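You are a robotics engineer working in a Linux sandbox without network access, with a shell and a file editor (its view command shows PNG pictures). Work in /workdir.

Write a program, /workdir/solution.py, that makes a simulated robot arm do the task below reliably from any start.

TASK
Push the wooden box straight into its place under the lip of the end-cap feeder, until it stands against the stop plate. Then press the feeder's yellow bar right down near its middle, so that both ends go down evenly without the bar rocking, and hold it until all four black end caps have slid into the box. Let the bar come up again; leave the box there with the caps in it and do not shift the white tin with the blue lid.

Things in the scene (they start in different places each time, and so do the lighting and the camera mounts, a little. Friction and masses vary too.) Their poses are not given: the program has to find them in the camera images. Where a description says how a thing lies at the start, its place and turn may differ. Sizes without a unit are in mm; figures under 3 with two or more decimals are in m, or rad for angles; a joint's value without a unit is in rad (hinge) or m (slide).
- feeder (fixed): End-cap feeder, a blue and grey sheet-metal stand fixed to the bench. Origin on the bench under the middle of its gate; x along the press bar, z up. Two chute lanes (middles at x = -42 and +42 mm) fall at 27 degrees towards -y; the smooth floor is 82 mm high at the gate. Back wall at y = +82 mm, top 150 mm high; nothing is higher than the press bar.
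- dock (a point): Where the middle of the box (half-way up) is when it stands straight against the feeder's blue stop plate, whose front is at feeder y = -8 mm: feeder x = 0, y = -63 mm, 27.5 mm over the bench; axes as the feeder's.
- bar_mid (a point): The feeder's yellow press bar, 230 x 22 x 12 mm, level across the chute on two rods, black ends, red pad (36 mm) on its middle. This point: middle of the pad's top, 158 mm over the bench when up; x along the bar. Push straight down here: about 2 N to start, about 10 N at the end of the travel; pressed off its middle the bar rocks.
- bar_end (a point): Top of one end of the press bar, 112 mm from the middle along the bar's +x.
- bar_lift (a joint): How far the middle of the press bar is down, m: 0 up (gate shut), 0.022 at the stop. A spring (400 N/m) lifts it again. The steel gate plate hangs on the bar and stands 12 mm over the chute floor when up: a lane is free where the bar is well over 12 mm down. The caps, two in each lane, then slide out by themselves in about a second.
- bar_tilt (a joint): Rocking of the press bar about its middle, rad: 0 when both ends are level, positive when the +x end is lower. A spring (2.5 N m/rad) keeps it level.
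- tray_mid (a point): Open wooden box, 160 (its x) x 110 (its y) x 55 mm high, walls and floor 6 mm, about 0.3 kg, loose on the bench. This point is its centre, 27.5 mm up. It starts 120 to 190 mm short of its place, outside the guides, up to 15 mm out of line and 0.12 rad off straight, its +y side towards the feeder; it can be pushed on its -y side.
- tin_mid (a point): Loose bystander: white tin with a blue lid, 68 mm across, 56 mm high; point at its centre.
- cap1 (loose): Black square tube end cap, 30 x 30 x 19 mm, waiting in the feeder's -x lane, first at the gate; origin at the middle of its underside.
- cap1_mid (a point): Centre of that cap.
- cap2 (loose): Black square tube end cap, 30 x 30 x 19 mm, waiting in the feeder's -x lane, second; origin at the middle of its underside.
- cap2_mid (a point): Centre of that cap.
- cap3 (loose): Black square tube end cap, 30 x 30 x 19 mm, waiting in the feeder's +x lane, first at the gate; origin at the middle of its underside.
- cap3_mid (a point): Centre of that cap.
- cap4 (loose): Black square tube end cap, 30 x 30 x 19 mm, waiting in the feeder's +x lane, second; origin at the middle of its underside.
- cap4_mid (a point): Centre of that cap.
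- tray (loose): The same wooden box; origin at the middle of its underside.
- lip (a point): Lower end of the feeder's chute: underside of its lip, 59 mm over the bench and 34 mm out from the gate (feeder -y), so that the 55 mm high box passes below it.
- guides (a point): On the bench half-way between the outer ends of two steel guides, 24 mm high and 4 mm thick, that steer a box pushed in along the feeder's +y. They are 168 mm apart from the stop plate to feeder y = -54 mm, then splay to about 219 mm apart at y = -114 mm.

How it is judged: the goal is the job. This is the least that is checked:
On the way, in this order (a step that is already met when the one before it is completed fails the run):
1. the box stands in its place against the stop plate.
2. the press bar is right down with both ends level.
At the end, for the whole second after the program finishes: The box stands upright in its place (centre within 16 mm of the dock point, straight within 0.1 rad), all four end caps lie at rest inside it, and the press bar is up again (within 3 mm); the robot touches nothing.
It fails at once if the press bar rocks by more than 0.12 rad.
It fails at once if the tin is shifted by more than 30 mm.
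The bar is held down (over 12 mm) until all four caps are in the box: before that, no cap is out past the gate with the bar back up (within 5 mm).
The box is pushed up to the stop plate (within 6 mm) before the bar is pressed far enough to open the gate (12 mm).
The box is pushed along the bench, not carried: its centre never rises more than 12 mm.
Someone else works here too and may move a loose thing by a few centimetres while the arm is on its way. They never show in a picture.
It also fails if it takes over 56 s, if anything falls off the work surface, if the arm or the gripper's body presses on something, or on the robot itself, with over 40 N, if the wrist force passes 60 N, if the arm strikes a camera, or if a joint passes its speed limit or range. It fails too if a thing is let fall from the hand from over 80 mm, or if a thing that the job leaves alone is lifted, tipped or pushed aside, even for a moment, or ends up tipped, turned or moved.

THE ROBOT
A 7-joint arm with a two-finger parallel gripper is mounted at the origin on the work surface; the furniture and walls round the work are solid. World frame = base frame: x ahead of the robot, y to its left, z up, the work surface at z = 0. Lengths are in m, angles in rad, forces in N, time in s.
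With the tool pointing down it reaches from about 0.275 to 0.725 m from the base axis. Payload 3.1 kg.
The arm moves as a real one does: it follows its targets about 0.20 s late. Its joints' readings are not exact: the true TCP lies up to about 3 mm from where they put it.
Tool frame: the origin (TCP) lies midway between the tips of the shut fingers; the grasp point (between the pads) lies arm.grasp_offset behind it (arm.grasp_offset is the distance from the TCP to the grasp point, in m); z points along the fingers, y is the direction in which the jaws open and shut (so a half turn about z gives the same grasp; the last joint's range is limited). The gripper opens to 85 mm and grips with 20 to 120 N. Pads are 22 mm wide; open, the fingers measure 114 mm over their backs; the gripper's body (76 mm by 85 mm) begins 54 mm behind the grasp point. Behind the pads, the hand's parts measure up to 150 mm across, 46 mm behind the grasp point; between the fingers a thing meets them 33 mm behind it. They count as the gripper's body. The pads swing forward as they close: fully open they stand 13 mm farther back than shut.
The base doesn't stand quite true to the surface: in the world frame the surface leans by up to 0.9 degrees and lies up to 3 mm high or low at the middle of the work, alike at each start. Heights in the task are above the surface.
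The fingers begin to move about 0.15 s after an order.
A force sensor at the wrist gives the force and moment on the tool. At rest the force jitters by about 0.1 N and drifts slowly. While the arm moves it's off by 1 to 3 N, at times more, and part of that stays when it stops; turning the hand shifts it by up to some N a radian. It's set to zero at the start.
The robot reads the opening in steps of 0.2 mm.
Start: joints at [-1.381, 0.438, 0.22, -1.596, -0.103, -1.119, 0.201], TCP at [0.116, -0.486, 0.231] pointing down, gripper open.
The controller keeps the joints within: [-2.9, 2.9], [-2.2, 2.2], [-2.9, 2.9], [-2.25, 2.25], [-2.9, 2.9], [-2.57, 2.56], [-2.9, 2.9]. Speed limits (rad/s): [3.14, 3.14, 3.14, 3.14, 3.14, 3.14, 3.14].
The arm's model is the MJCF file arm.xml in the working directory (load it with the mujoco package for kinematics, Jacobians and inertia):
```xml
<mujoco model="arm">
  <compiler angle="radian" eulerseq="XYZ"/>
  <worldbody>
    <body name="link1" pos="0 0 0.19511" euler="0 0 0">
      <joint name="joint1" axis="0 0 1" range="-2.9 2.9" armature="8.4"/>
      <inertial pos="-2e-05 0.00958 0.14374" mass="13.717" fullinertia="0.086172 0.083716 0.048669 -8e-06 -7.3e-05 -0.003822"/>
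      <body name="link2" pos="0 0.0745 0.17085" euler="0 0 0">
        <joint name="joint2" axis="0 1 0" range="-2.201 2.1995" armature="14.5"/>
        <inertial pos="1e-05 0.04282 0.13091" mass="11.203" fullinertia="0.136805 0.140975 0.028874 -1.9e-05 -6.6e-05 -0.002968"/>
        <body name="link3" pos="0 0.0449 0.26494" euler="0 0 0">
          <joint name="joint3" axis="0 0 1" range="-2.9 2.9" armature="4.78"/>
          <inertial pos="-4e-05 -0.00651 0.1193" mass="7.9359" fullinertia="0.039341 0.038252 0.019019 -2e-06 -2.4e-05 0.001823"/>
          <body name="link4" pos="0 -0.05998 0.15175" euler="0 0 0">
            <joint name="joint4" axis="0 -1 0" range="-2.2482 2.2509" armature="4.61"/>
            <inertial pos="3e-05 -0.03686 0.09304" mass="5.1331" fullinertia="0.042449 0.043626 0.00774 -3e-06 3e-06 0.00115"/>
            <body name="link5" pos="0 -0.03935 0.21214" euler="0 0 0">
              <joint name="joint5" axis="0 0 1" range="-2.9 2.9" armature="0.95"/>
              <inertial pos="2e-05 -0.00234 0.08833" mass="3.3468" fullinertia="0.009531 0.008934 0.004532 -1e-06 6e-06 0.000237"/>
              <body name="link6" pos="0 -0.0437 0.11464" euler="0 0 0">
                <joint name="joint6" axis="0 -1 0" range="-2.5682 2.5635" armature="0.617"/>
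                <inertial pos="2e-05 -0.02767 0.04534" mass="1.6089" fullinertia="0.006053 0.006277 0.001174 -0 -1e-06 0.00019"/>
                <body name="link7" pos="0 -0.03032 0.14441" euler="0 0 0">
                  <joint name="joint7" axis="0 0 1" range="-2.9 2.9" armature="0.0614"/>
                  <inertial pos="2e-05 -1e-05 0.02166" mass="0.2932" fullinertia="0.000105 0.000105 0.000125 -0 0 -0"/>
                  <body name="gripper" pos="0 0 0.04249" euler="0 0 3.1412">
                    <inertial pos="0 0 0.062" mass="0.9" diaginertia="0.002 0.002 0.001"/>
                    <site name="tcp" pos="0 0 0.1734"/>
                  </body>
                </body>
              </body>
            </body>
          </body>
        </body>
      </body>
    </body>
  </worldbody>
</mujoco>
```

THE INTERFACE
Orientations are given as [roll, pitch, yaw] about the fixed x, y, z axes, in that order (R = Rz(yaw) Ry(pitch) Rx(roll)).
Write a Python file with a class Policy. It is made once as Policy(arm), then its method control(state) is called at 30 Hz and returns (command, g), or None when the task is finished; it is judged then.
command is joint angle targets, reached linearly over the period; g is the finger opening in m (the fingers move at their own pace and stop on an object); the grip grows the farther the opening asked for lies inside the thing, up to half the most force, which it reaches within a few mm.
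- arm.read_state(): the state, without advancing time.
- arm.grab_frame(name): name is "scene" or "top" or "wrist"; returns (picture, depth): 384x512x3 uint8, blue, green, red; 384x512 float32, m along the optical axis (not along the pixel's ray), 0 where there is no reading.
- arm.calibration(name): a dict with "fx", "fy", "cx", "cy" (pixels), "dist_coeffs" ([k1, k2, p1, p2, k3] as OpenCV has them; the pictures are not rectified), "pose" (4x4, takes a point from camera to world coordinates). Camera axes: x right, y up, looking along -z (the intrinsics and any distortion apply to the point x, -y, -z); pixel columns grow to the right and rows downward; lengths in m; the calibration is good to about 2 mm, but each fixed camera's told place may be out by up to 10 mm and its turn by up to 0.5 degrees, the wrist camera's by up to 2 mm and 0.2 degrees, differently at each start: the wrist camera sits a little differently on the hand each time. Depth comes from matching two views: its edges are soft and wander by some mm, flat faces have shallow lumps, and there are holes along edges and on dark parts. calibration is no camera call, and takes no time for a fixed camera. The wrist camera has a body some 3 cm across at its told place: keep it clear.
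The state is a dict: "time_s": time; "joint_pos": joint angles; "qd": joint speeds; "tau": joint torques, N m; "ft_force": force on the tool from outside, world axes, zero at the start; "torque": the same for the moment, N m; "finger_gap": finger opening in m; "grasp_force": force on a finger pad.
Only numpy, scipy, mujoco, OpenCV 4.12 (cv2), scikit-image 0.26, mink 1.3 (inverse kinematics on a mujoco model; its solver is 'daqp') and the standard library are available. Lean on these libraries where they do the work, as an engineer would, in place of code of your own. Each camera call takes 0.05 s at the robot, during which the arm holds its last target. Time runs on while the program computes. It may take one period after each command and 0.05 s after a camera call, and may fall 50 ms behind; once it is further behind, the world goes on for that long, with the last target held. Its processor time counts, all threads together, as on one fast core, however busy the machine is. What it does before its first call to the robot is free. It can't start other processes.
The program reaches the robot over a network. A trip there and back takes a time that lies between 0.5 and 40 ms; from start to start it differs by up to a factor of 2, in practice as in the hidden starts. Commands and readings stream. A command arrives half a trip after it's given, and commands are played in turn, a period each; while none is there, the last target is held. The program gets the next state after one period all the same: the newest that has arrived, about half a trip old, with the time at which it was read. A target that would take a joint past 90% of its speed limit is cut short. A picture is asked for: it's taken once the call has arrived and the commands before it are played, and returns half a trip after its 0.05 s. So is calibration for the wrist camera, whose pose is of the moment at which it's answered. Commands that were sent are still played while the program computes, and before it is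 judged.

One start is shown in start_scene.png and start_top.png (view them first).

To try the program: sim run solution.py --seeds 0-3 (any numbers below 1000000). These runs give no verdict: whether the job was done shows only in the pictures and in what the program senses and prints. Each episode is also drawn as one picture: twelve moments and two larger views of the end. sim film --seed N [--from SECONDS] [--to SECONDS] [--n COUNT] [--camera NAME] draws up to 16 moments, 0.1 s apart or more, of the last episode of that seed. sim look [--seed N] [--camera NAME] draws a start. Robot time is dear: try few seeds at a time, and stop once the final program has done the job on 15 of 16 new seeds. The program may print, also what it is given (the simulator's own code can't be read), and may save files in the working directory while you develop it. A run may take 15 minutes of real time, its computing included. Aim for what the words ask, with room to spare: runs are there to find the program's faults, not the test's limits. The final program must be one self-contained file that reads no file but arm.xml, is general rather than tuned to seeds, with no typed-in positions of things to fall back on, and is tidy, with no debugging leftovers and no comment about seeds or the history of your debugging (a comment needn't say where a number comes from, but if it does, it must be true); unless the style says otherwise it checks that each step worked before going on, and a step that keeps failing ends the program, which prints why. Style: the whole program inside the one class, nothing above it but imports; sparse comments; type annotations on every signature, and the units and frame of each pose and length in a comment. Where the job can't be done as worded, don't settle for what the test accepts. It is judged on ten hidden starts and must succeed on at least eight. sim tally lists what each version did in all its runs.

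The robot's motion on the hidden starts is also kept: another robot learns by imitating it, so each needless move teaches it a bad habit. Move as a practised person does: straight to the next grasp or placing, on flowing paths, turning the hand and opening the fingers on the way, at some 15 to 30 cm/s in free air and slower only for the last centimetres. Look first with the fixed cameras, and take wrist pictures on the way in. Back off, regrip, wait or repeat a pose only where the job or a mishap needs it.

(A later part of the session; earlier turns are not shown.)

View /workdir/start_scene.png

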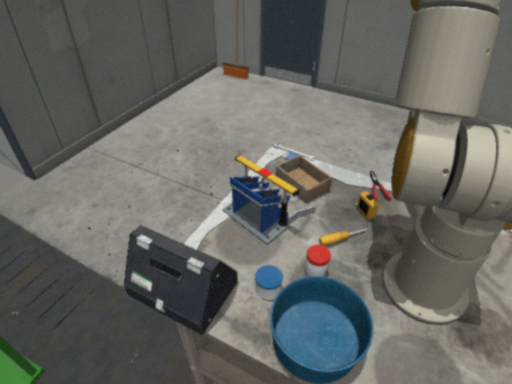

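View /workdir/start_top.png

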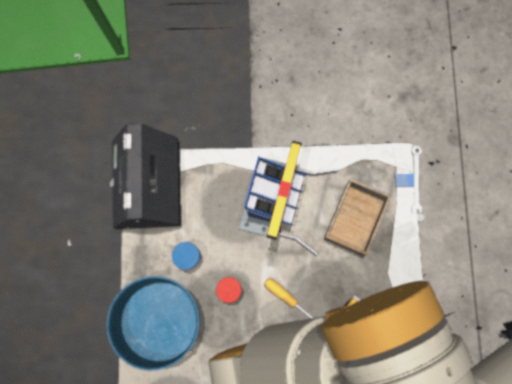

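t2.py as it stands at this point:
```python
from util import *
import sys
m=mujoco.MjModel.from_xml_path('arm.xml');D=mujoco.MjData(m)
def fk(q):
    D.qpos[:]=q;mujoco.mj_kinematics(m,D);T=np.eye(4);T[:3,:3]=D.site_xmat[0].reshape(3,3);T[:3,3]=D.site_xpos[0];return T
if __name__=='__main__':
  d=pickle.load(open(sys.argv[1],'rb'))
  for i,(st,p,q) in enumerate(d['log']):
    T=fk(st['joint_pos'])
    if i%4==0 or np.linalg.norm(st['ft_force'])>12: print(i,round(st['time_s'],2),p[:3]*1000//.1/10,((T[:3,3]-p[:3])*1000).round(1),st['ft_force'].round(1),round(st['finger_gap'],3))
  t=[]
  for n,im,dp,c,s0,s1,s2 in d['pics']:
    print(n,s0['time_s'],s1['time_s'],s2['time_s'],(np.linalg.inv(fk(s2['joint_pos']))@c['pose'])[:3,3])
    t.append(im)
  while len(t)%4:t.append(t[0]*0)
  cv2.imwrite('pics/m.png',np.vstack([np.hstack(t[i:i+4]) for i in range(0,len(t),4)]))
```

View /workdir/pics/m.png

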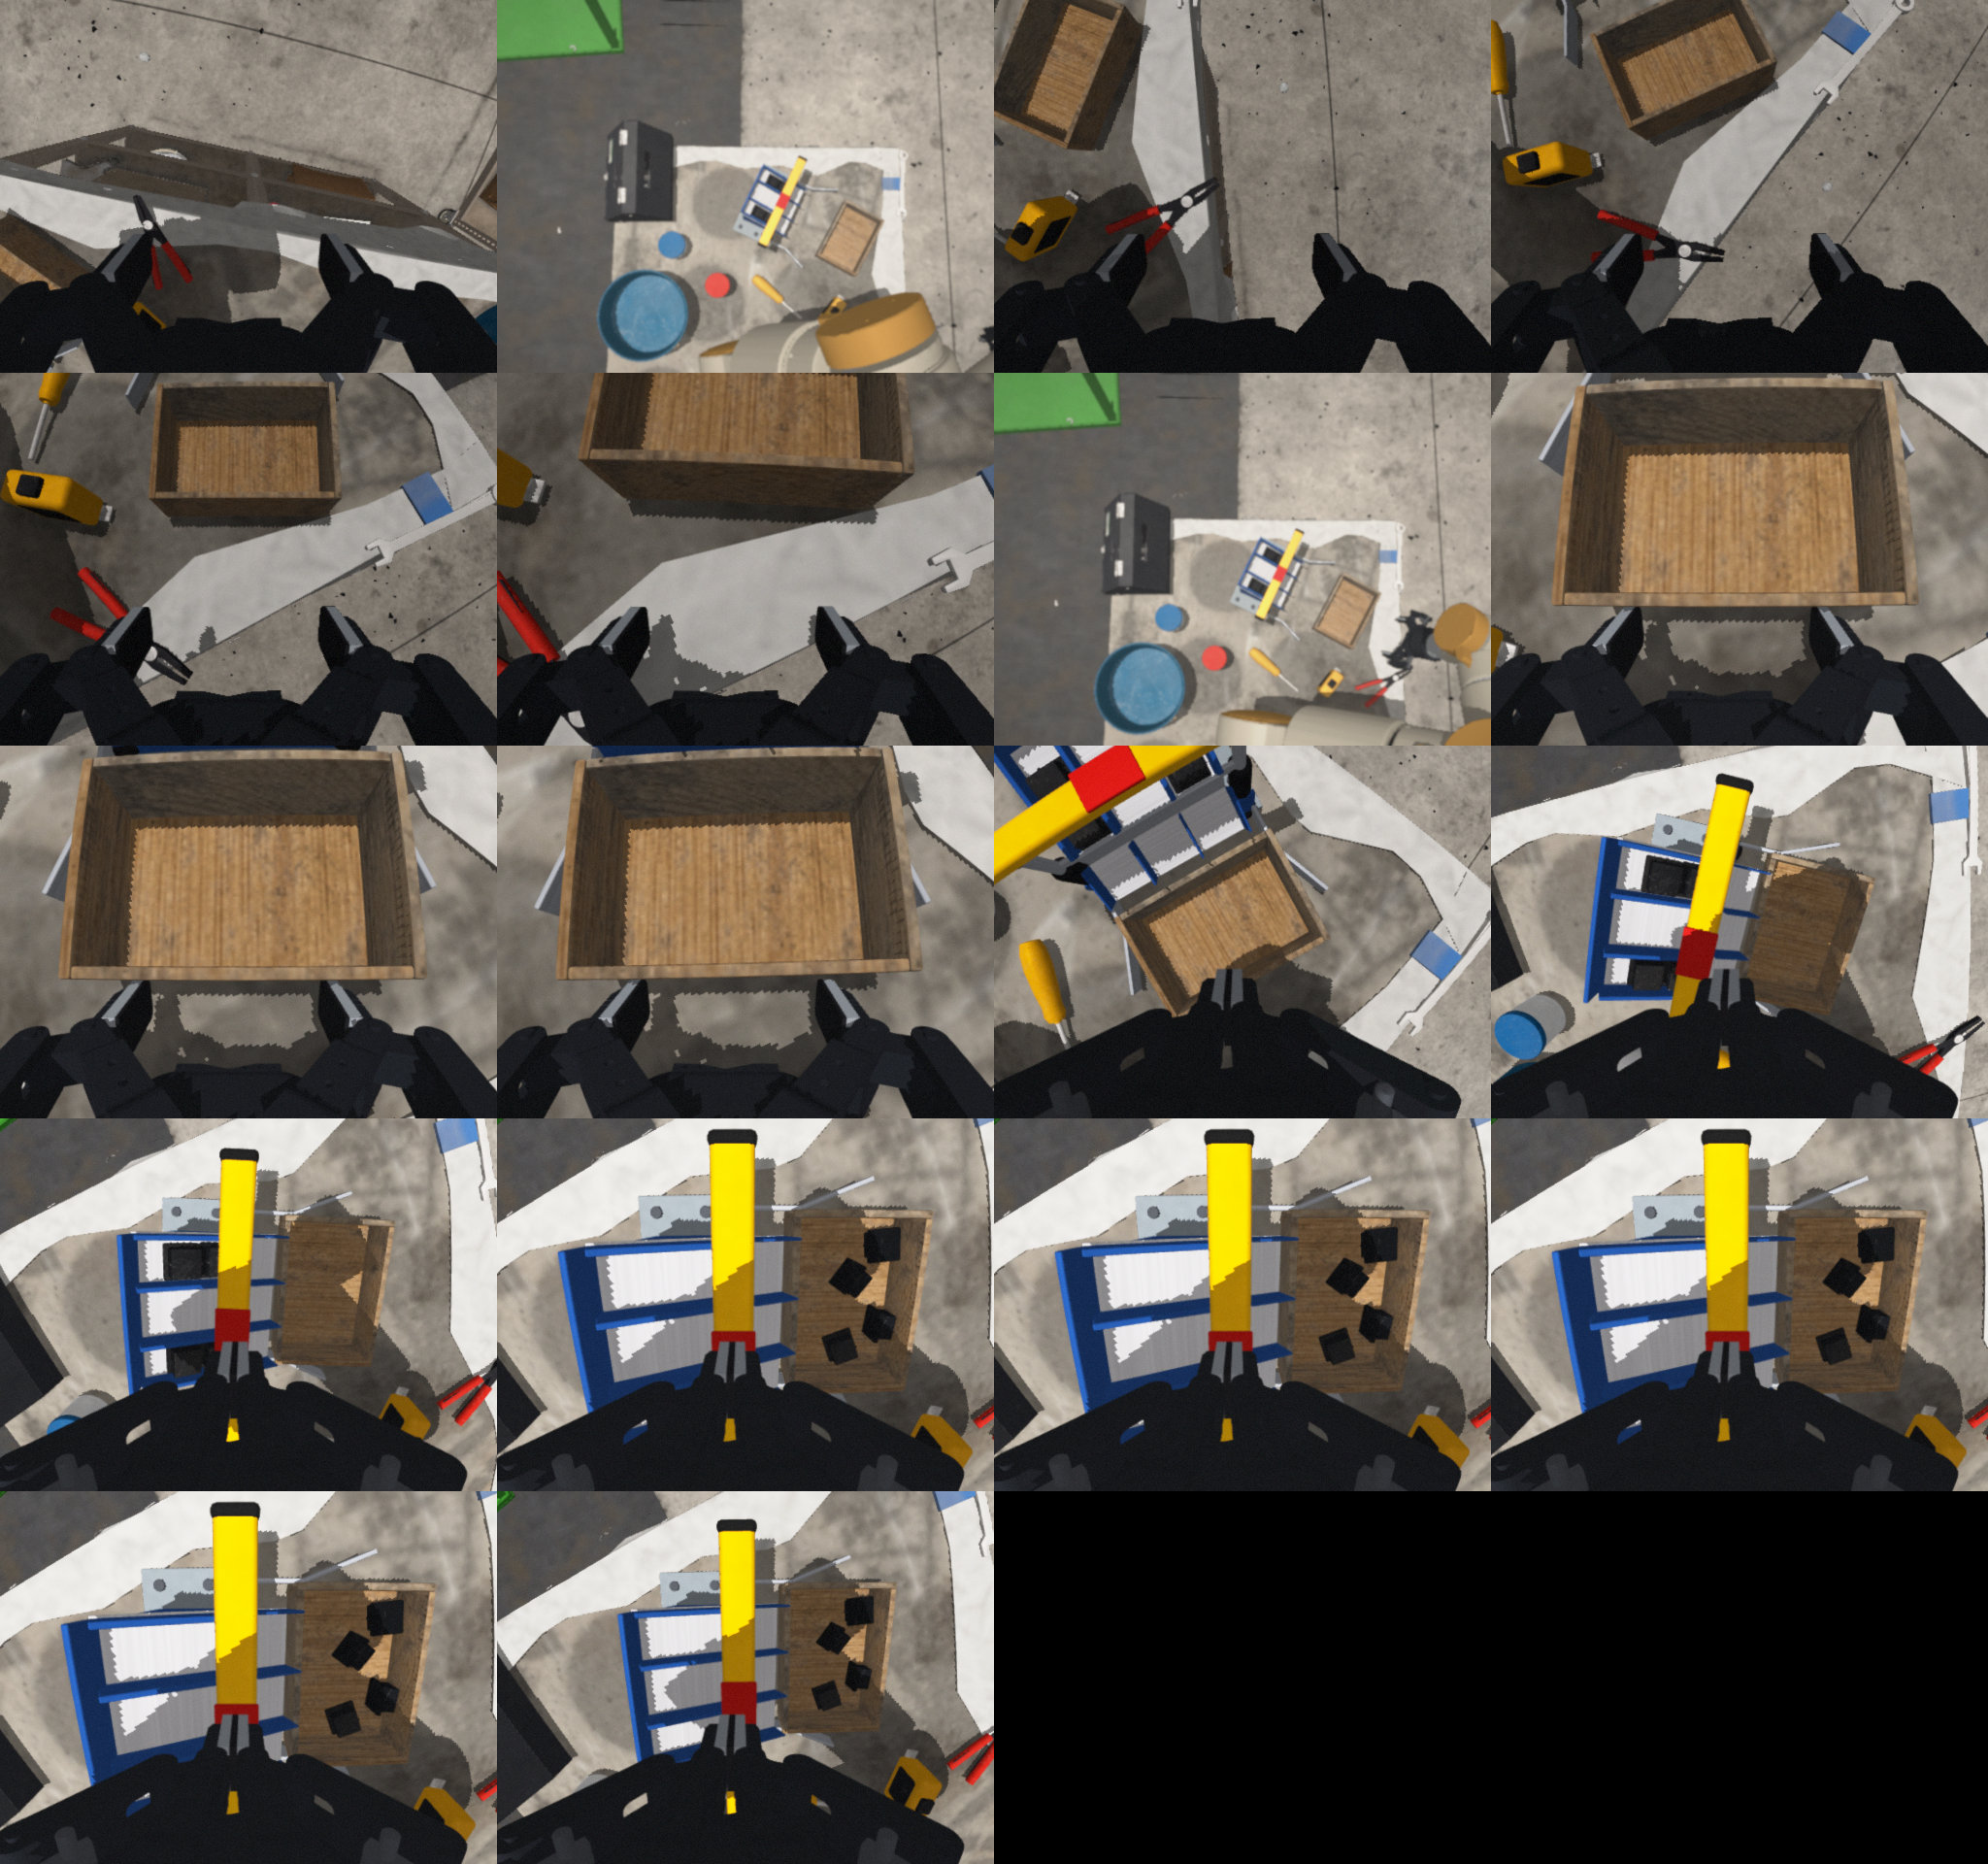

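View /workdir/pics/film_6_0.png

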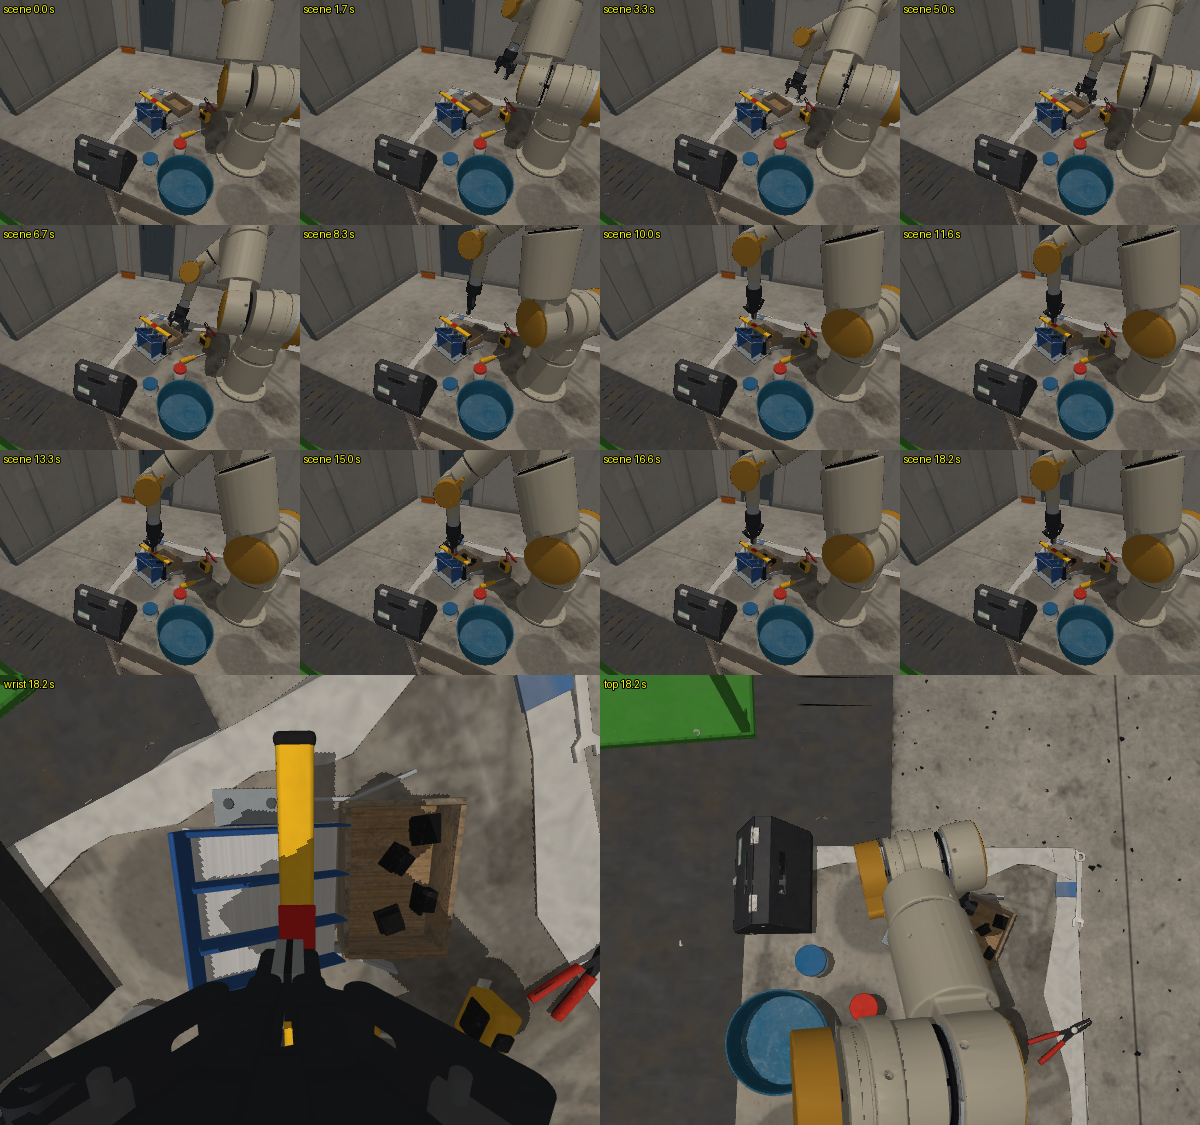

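```bash
cd /workdir; python t2.py data/q1097.pkl | awk 'NR>28 && NR<75'; cat > t3.py <<'E'
from t2 import *
from scipy.optimize import least_squares
def boxfit(P,dp,g,lo=.035):
    near=(dp>0)&(np.linalg.norm(P[...,:2]-g[:2],axis=-1)<.2)
    fl=np.median(P[near&(abs(P[...,2])<.02)][:,2])
    h=P[...,2]-fl
    pts=P[near&(h>lo)&(h<.065)][:,:2]; pts=pts[::max(1,len(pts)//1500)]
    def r(x):
        c,s=np.cos(x[2]),np.sin(x[2]);L=abs((pts-x[:2])@np.array([[c,-s],[s,c]]))-[.077,.052]
        return np.clip(L.max(1),-.04,.04)
    x=g
    for sc in (.015,.006,.003): x=least_squares(r,x,loss='cauchy',f_scale=sc).x
    return x,fl,(abs(r(x))<.005).sum()
if __name__=='__main__':
 for f,g in (('data/q1096.pkl',[.39,-.27,-.5]),('data/q1097.pkl',[.49,-.1,-.13])):
  d=pickle.load(open(f,'rb'));g=np.array(g);pics=d['pics']
  E=np.linalg.inv(fk(pics[0][6]['joint_pos']))@pics[0][3]['pose']
  t=[]
  for i,(n,im,dp,c,s0,s1,s2) in enumerate(pics):
    if i in (1,6):
        for lo in (.015,.022,.028): print(i,n,lo,*boxfit(cloud(dp,c),dp,g,lo))
    elif 2<=i<=5:
        for nm,q in (('s0',s0['joint_pos']),('s1',s1['joint_pos']),('s2',s2['joint_pos'])):
            print(i,nm,*boxfit(cloud(dp,dict(c,pose=fk(q)@E)),dp,g))
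    if i in (1,10,11,12,17):
      for nm,q in (('s0',s0['joint_pos']),('s1',s1['joint_pos'])):
        P=cloud(dp,dict(c,pose=fk(q)@E) if n=='wrist' else c)
        H,S,V=cv2.split(cv2.cvtColor(im,cv2.COLOR_BGR2HSV)); hi=(abs(P[...,2]-.155)<.03)&(dp>0)
        k=P[hi&((H<8)|(H>170))&(S>120)]
        if len(k):print(i,'pad',nm,len(k),k.mean(0),np.median(k,0))
    if i in (3,4,5,7,10,12,13,17): t.append(np.vstack([im,hmap(cloud(dp,c),dp)]))
  cv2.imwrite('pics/m%s.png'%f[-5],np.vstack([np.hstack(t[:4]),np.hstack(t[4:])]))
E
python t3.py
```

View /workdir/pics/m7.png

```text
112 4.17 [ 479.3 -171.6   18.3] [ -1.2 -12.4  -0.8] [-0.7  0.7  0.2] 0.085
116 4.3 [ 479.9 -163.6   18.3] [ -2.9 -12.3  -2.6] [-0.3  1.3 -0.3] 0.085
120 4.43 [ 480.4 -155.6   18.2] [ -2.4 -13.6  -1.6] [-0.4 -0.1 -0. ] 0.085
124 4.57 [ 481.  -147.6   18.2] [ -1.3 -13.8  -0.5] [ 0.2  0.2 -0.1] 0.085
128 4.7 [ 481.5 -139.6   18.2] [ -1.2 -14.   -0.2] [ 0.  -0.5 -1. ] 0.085
132 4.83 [ 482.1 -131.7   18.1] [ -1.1 -14.1  -0.1] [-0.6  0.3 -0.3] 0.085
136 4.97 [ 482.6 -123.7   18.1] [ -1.  -14.1   0. ] [-0.8 -0.7 -0.5] 0.085
140 5.1 [ 483.2 -115.7   18. ] [ -0.9 -14.1   0.1] [-0.6  0.6 -0.7] 0.085
144 5.23 [ 483.7 -107.7   18. ] [ -0.9 -14.1   0.1] [-0.3  1.1 -0.8] 0.085
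148 5.42 [ 484.4 -101.7   18. ] [-0.8 -8.6  0.1] [-0.6  0.3 -1.1] 0.085
152 5.56 [485.  -96.4  18. ] [-1.  -9.1  0. ] [ 0.  -0.1  0.1] 0.085
156 5.69 [485.6 -91.2  18. ] [-1.  -9.5  0. ] [-0.9 -0.1 -0.4] 0.085
160 5.83 [486.3 -85.9  18. ] [-1.  -9.4  0. ] [-0.9  0.1 -0.2] 0.085
164 5.96 [486.9 -80.6  18. ] [-1.1 -9.3  0. ] [-1.2  0.1 -0.8] 0.085
168 6.09 [487.5 -75.3  18. ] [ -0.4 -10.5   0.3] [-0.2  0.3  0.9] 0.085
172 6.22 [488.2 -70.   18. ] [-1.1 -9.1  0.1] [-0.6  0.6  0.9] 0.085
176 6.36 [488.8 -64.7  18. ] [-0.9 -9.1  0.1] [-0.4  0.2 -0.2] 0.085
180 6.49 [489.4 -59.4  18. ] [-0.9 -8.9  0.2] [ 0.  -0.4 -0.9] 0.085
184 6.69 [489.7 -57.2  18. ] [-0.  -3.1  0.4] [-0.7 -0.1  0.2] 0.085
188 6.83 [489.9 -55.6  18. ] [ 0.1 -2.3  0.4] [-0.3  0.1 -0.6] 0.085
192 6.96 [490.1 -54.   18. ] [ 0.3 -2.3  0.4] [-0.4  0.5 -0.2] 0.085
196 7.09 [490.4 -52.4  18. ] [ 0.2 -2.7  0.3] [ 0.1 -0.5  0.8] 0.085
200 7.22 [490.6 -50.8  18. ] [ 0.  -2.8  0.2] [-0.  -0.8  0.7] 0.085
204 7.36 [490.8 -49.2  18. ] [-0.2 -2.8  0.1] [-0.5 -0.7  1.4] 0.085
208 7.49 [491.  -47.7  18. ] [-0.2 -2.8  0.1] [ 0.1 -0.6  1.3] 0.085
212 7.62 [491.2 -46.1  18. ] [-0.3 -2.8  0. ] [-0.1 -0.4  0.8] 0.085
216 7.76 [491.4 -44.5  18. ] [-0.3 -2.8  0. ] [ 0.4 -1.1  1.5] 0.085
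220 7.89 [491.6 -42.9  18. ] [-0.3 -2.8  0. ] [ 0.3 -0.6  0.9] 0.085
224 8.03 [491.8 -41.3  18. ] [-0.3 -2.8  0. ] [ 0.2 -0.2  1.1] 0.085
228 8.16 [492.  -39.7  18. ] [-0.1 -3.   0.1] [ 1.5 -1.2  0.5] 0.085
232 8.29 [492.2 -38.1  18. ] [-0.1 -3.3  0. ] [ 1.4 -3.8  0.7] 0.085
236 8.43 [492.3 -37.7  18. ] [ 0.1 -3.4 -0. ] [ 1.5 -9.   2.3] 0.085
239 8.53 [492.3 -37.7  18. ] [ 0.3 -3.2  0. ] [  1.5 -11.6   3.1] 0.085
240 8.56 [492.3 -37.7  18. ] [ 0.3 -3.2  0. ] [  1.5 -12.2   3.3] 0.085
241 8.59 [492.3 -37.7  18. ] [ 0.3 -3.2 -0. ] [  1.6 -12.3   3.4] 0.085
242 8.62 [492.3 -37.7  18. ] [ 0.3 -3.2 -0. ] [  1.7 -12.7   3.7] 0.085
243 8.66 [492.3 -37.7  18. ] [ 0.3 -3.2 -0. ] [  1.4 -12.7   3.7] 0.085
244 8.69 [492.3 -37.7  18. ] [ 0.3 -3.2 -0. ] [  1.4 -12.8   3.8] 0.085
245 8.72 [492.3 -37.7  18. ] [ 0.3 -3.2 -0. ] [  1.5 -12.8   3.9] 0.085
246 8.76 [492.3 -37.7  18. ] [ 0.3 -3.2 -0. ] [  1.4 -12.8   4. ] 0.085
247 8.79 [492.3 -37.7  18. ] [ 0.3 -3.2 -0. ] [  1.4 -12.8   3.9] 0.085
248 8.82 [492.3 -37.7  18. ] [ 0.3 -3.2 -0. ] [  1.3 -13.    4. ] 0.085
249 8.86 [492.2 -38.3  18.7] [ 0.4 -2.6 -0.7] [  1.2 -13.    3.9] 0.085
250 8.96 [492.1 -39.3  20.1] [ 0.5 -1.6 -2.1] [  1.2 -12.9   3.9] 0.085
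251 8.99 [491.9 -40.9  22.2] [ 0.7  0.  -4.3] [  1.4 -12.8   3.9] 0.085
252 9.03 [491.6 -43.   25.1] [ 1.   2.1 -7.1] [  1.4 -12.8   3.7] 0.085
1 top 0.015 [ 0.3942 -0.2426 -0.5269] 4.310904326820797e-05 832
1 top 0.022 [ 0.3943 -0.2431 -0.5268] 4.310904326820797e-05 737
1 top 0.028 [ 0.3943 -0.2434 -0.5308] 4.310904326820797e-05 637
1 pad s0 129 [ 0.4697 -0.0642  0.1538] [ 0.4694 -0.0639  0.1563]
1 pad s1 129 [ 0.4697 -0.0642  0.1538] [ 0.4694 -0.0639  0.1563]
2 s0 [ 0.3837 -0.2501 -0.5031] 0.005453798586373099 1220
2 s1 [ 0.3738 -0.2262 -0.3646] 0.0037946856965981324 1255
2 s2 [ 0.3722 -0.2231 -0.3474] 0.0034418875673968286 1247
3 s0 [ 0.3849 -0.2511 -0.4956] 0.005406441534210715 1247
3 s1 [ 0.3798 -0.2348 -0.3949] 0.0037024836024530106 1301
3 s2 [ 0.3798 -0.2348 -0.3949] 0.0037024836024530106 1301
4 s0 [ 0.3863 -0.2504 -0.485 ] 0.0058424464151618505 1187
4 s1 [ 0.3858 -0.2474 -0.472 ] -0.003944580687742755 1180
4 s2 [ 0.3858 -0.247  -0.47  ] -0.005294317621738598 1185
5 s0 [ 0.3867 -0.2487 -0.4852] 0.0039515106275764544 1167
5 s1 [ 0.3866 -0.2485 -0.4847] 0.003779337029847646 1157
5 s2 [ 0.3865 -0.2485 -0.4855] 0.003758358172515741 1150
6 top 0.015 [ 0.3947 -0.2419 -0.5381] 0.00019463296350885617 815
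6 top 0.022 [ 0.3948 -0.2426 -0.5418] 0.00019463296350885617 698
6 top 0.028 [ 0.3948 -0.2427 -0.537 ] 0.00019463296350885617 596
10 pad s0 3082 [ 0.46   -0.0686  0.1603] [ 0.4601 -0.069   0.1606]
10 pad s1 3082 [ 0.471  -0.0632  0.1699] [ 0.4711 -0.0635  0.1702]
11 pad s0 1649 [ 0.4636 -0.0671  0.1623] [ 0.4638 -0.0672  0.163 ]
11 pad s1 1649 [ 0.4676 -0.0607  0.1624] [ 0.4677 -0.0609  0.1631]
12 pad s0 1230 [ 0.4693 -0.0676  0.1627] [ 0.4692 -0.068   0.1633]
12 pad s1 1230 [ 0.4693 -0.0676  0.1624] [ 0.4692 -0.0679  0.163 ]
17 pad s0 1244 [ 0.4689 -0.0685  0.1626] [ 0.4694 -0.0688  0.1632]
17 pad s1 1244 [ 0.4689 -0.0685  0.1627] [ 0.4695 -0.0687  0.1634]
1 top 0.015 [ 0.4845 -0.0962 -0.2417] -0.0017821589718300945 732
1 top 0.022 [ 0.4852 -0.0965 -0.2423] -0.0017821589718300945 635
1 top 0.028 [ 0.4856 -0.0967 -0.2481] -0.0017821589718300945 512
1 pad s0 111 [0.5095 0.093  0.152 ] [0.5096 0.0924 0.1545]
1 pad s1 111 [0.5095 0.093  0.152 ] [0.5096 0.0924 0.1545]
2 s0 [ 0.4888 -0.1163 -0.2383] 2.882013951327478e-05 1845
2 s1 [ 0.4856 -0.0951 -0.1485] -0.0007980689794999107 1906
2 s2 [ 0.485  -0.0923 -0.1365] -0.0009514429160834559 1909
3 s0 [ 0.4891 -0.1168 -0.2377] 0.0008448639737229369 1597
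3 s1 [ 0.4898 -0.1055 -0.174 ] -0.0007028376744131759 1650
3 s2 [ 0.4899 -0.1041 -0.1654] -0.000873904688897198 1650
4 s0 [ 0.4913 -0.1163 -0.233 ] 0.001863786067071882 1654
4 s1 [ 0.4923 -0.1147 -0.2257] -0.007652187914981345 1656
4 s2 [ 0.4921 -0.1143 -0.2245] -0.009014184656701563 1661
5 s0 [ 0.4915 -0.1153 -0.2366] 0.003967035967746918 1304
5 s1 [ 0.4915 -0.1152 -0.2365] 0.0038278796309236807 1298
5 s2 [ 0.4915 -0.1152 -0.2365] 0.0038046977038346808 1298
6 top 0.015 [ 0.4831 -0.0982 -0.26  ] -0.000991986781805565 775
6 top 0.022 [ 0.484  -0.0983 -0.2548] -0.000991986781805565 682
6 top 0.028 [ 0.4846 -0.0982 -0.2556] -0.000991986781805565 558
10 pad s0 3485 [0.5124 0.08   0.1583] [0.5125 0.0796 0.1587]
10 pad s1 3489 [0.5201 0.0844 0.1675] [0.5201 0.0841 0.1679]
11 pad s0 1798 [0.516  0.0817 0.16  ] [0.5162 0.0816 0.1608]
11 pad s1 1798 [0.5176 0.0882 0.16  ] [0.5177 0.0881 0.1608]
12 pad s0 1822 [0.5169 0.0828 0.1604] [0.5171 0.0828 0.161 ]
12 pad s1 1822 [0.517  0.0829 0.1602] [0.5171 0.0829 0.1608]
17 pad s0 1801 [0.5172 0.0828 0.1602] [0.5176 0.0828 0.161 ]
17 pad s1 1801 [0.5173 0.0829 0.1604] [0.5176 0.0829 0.1611]
```

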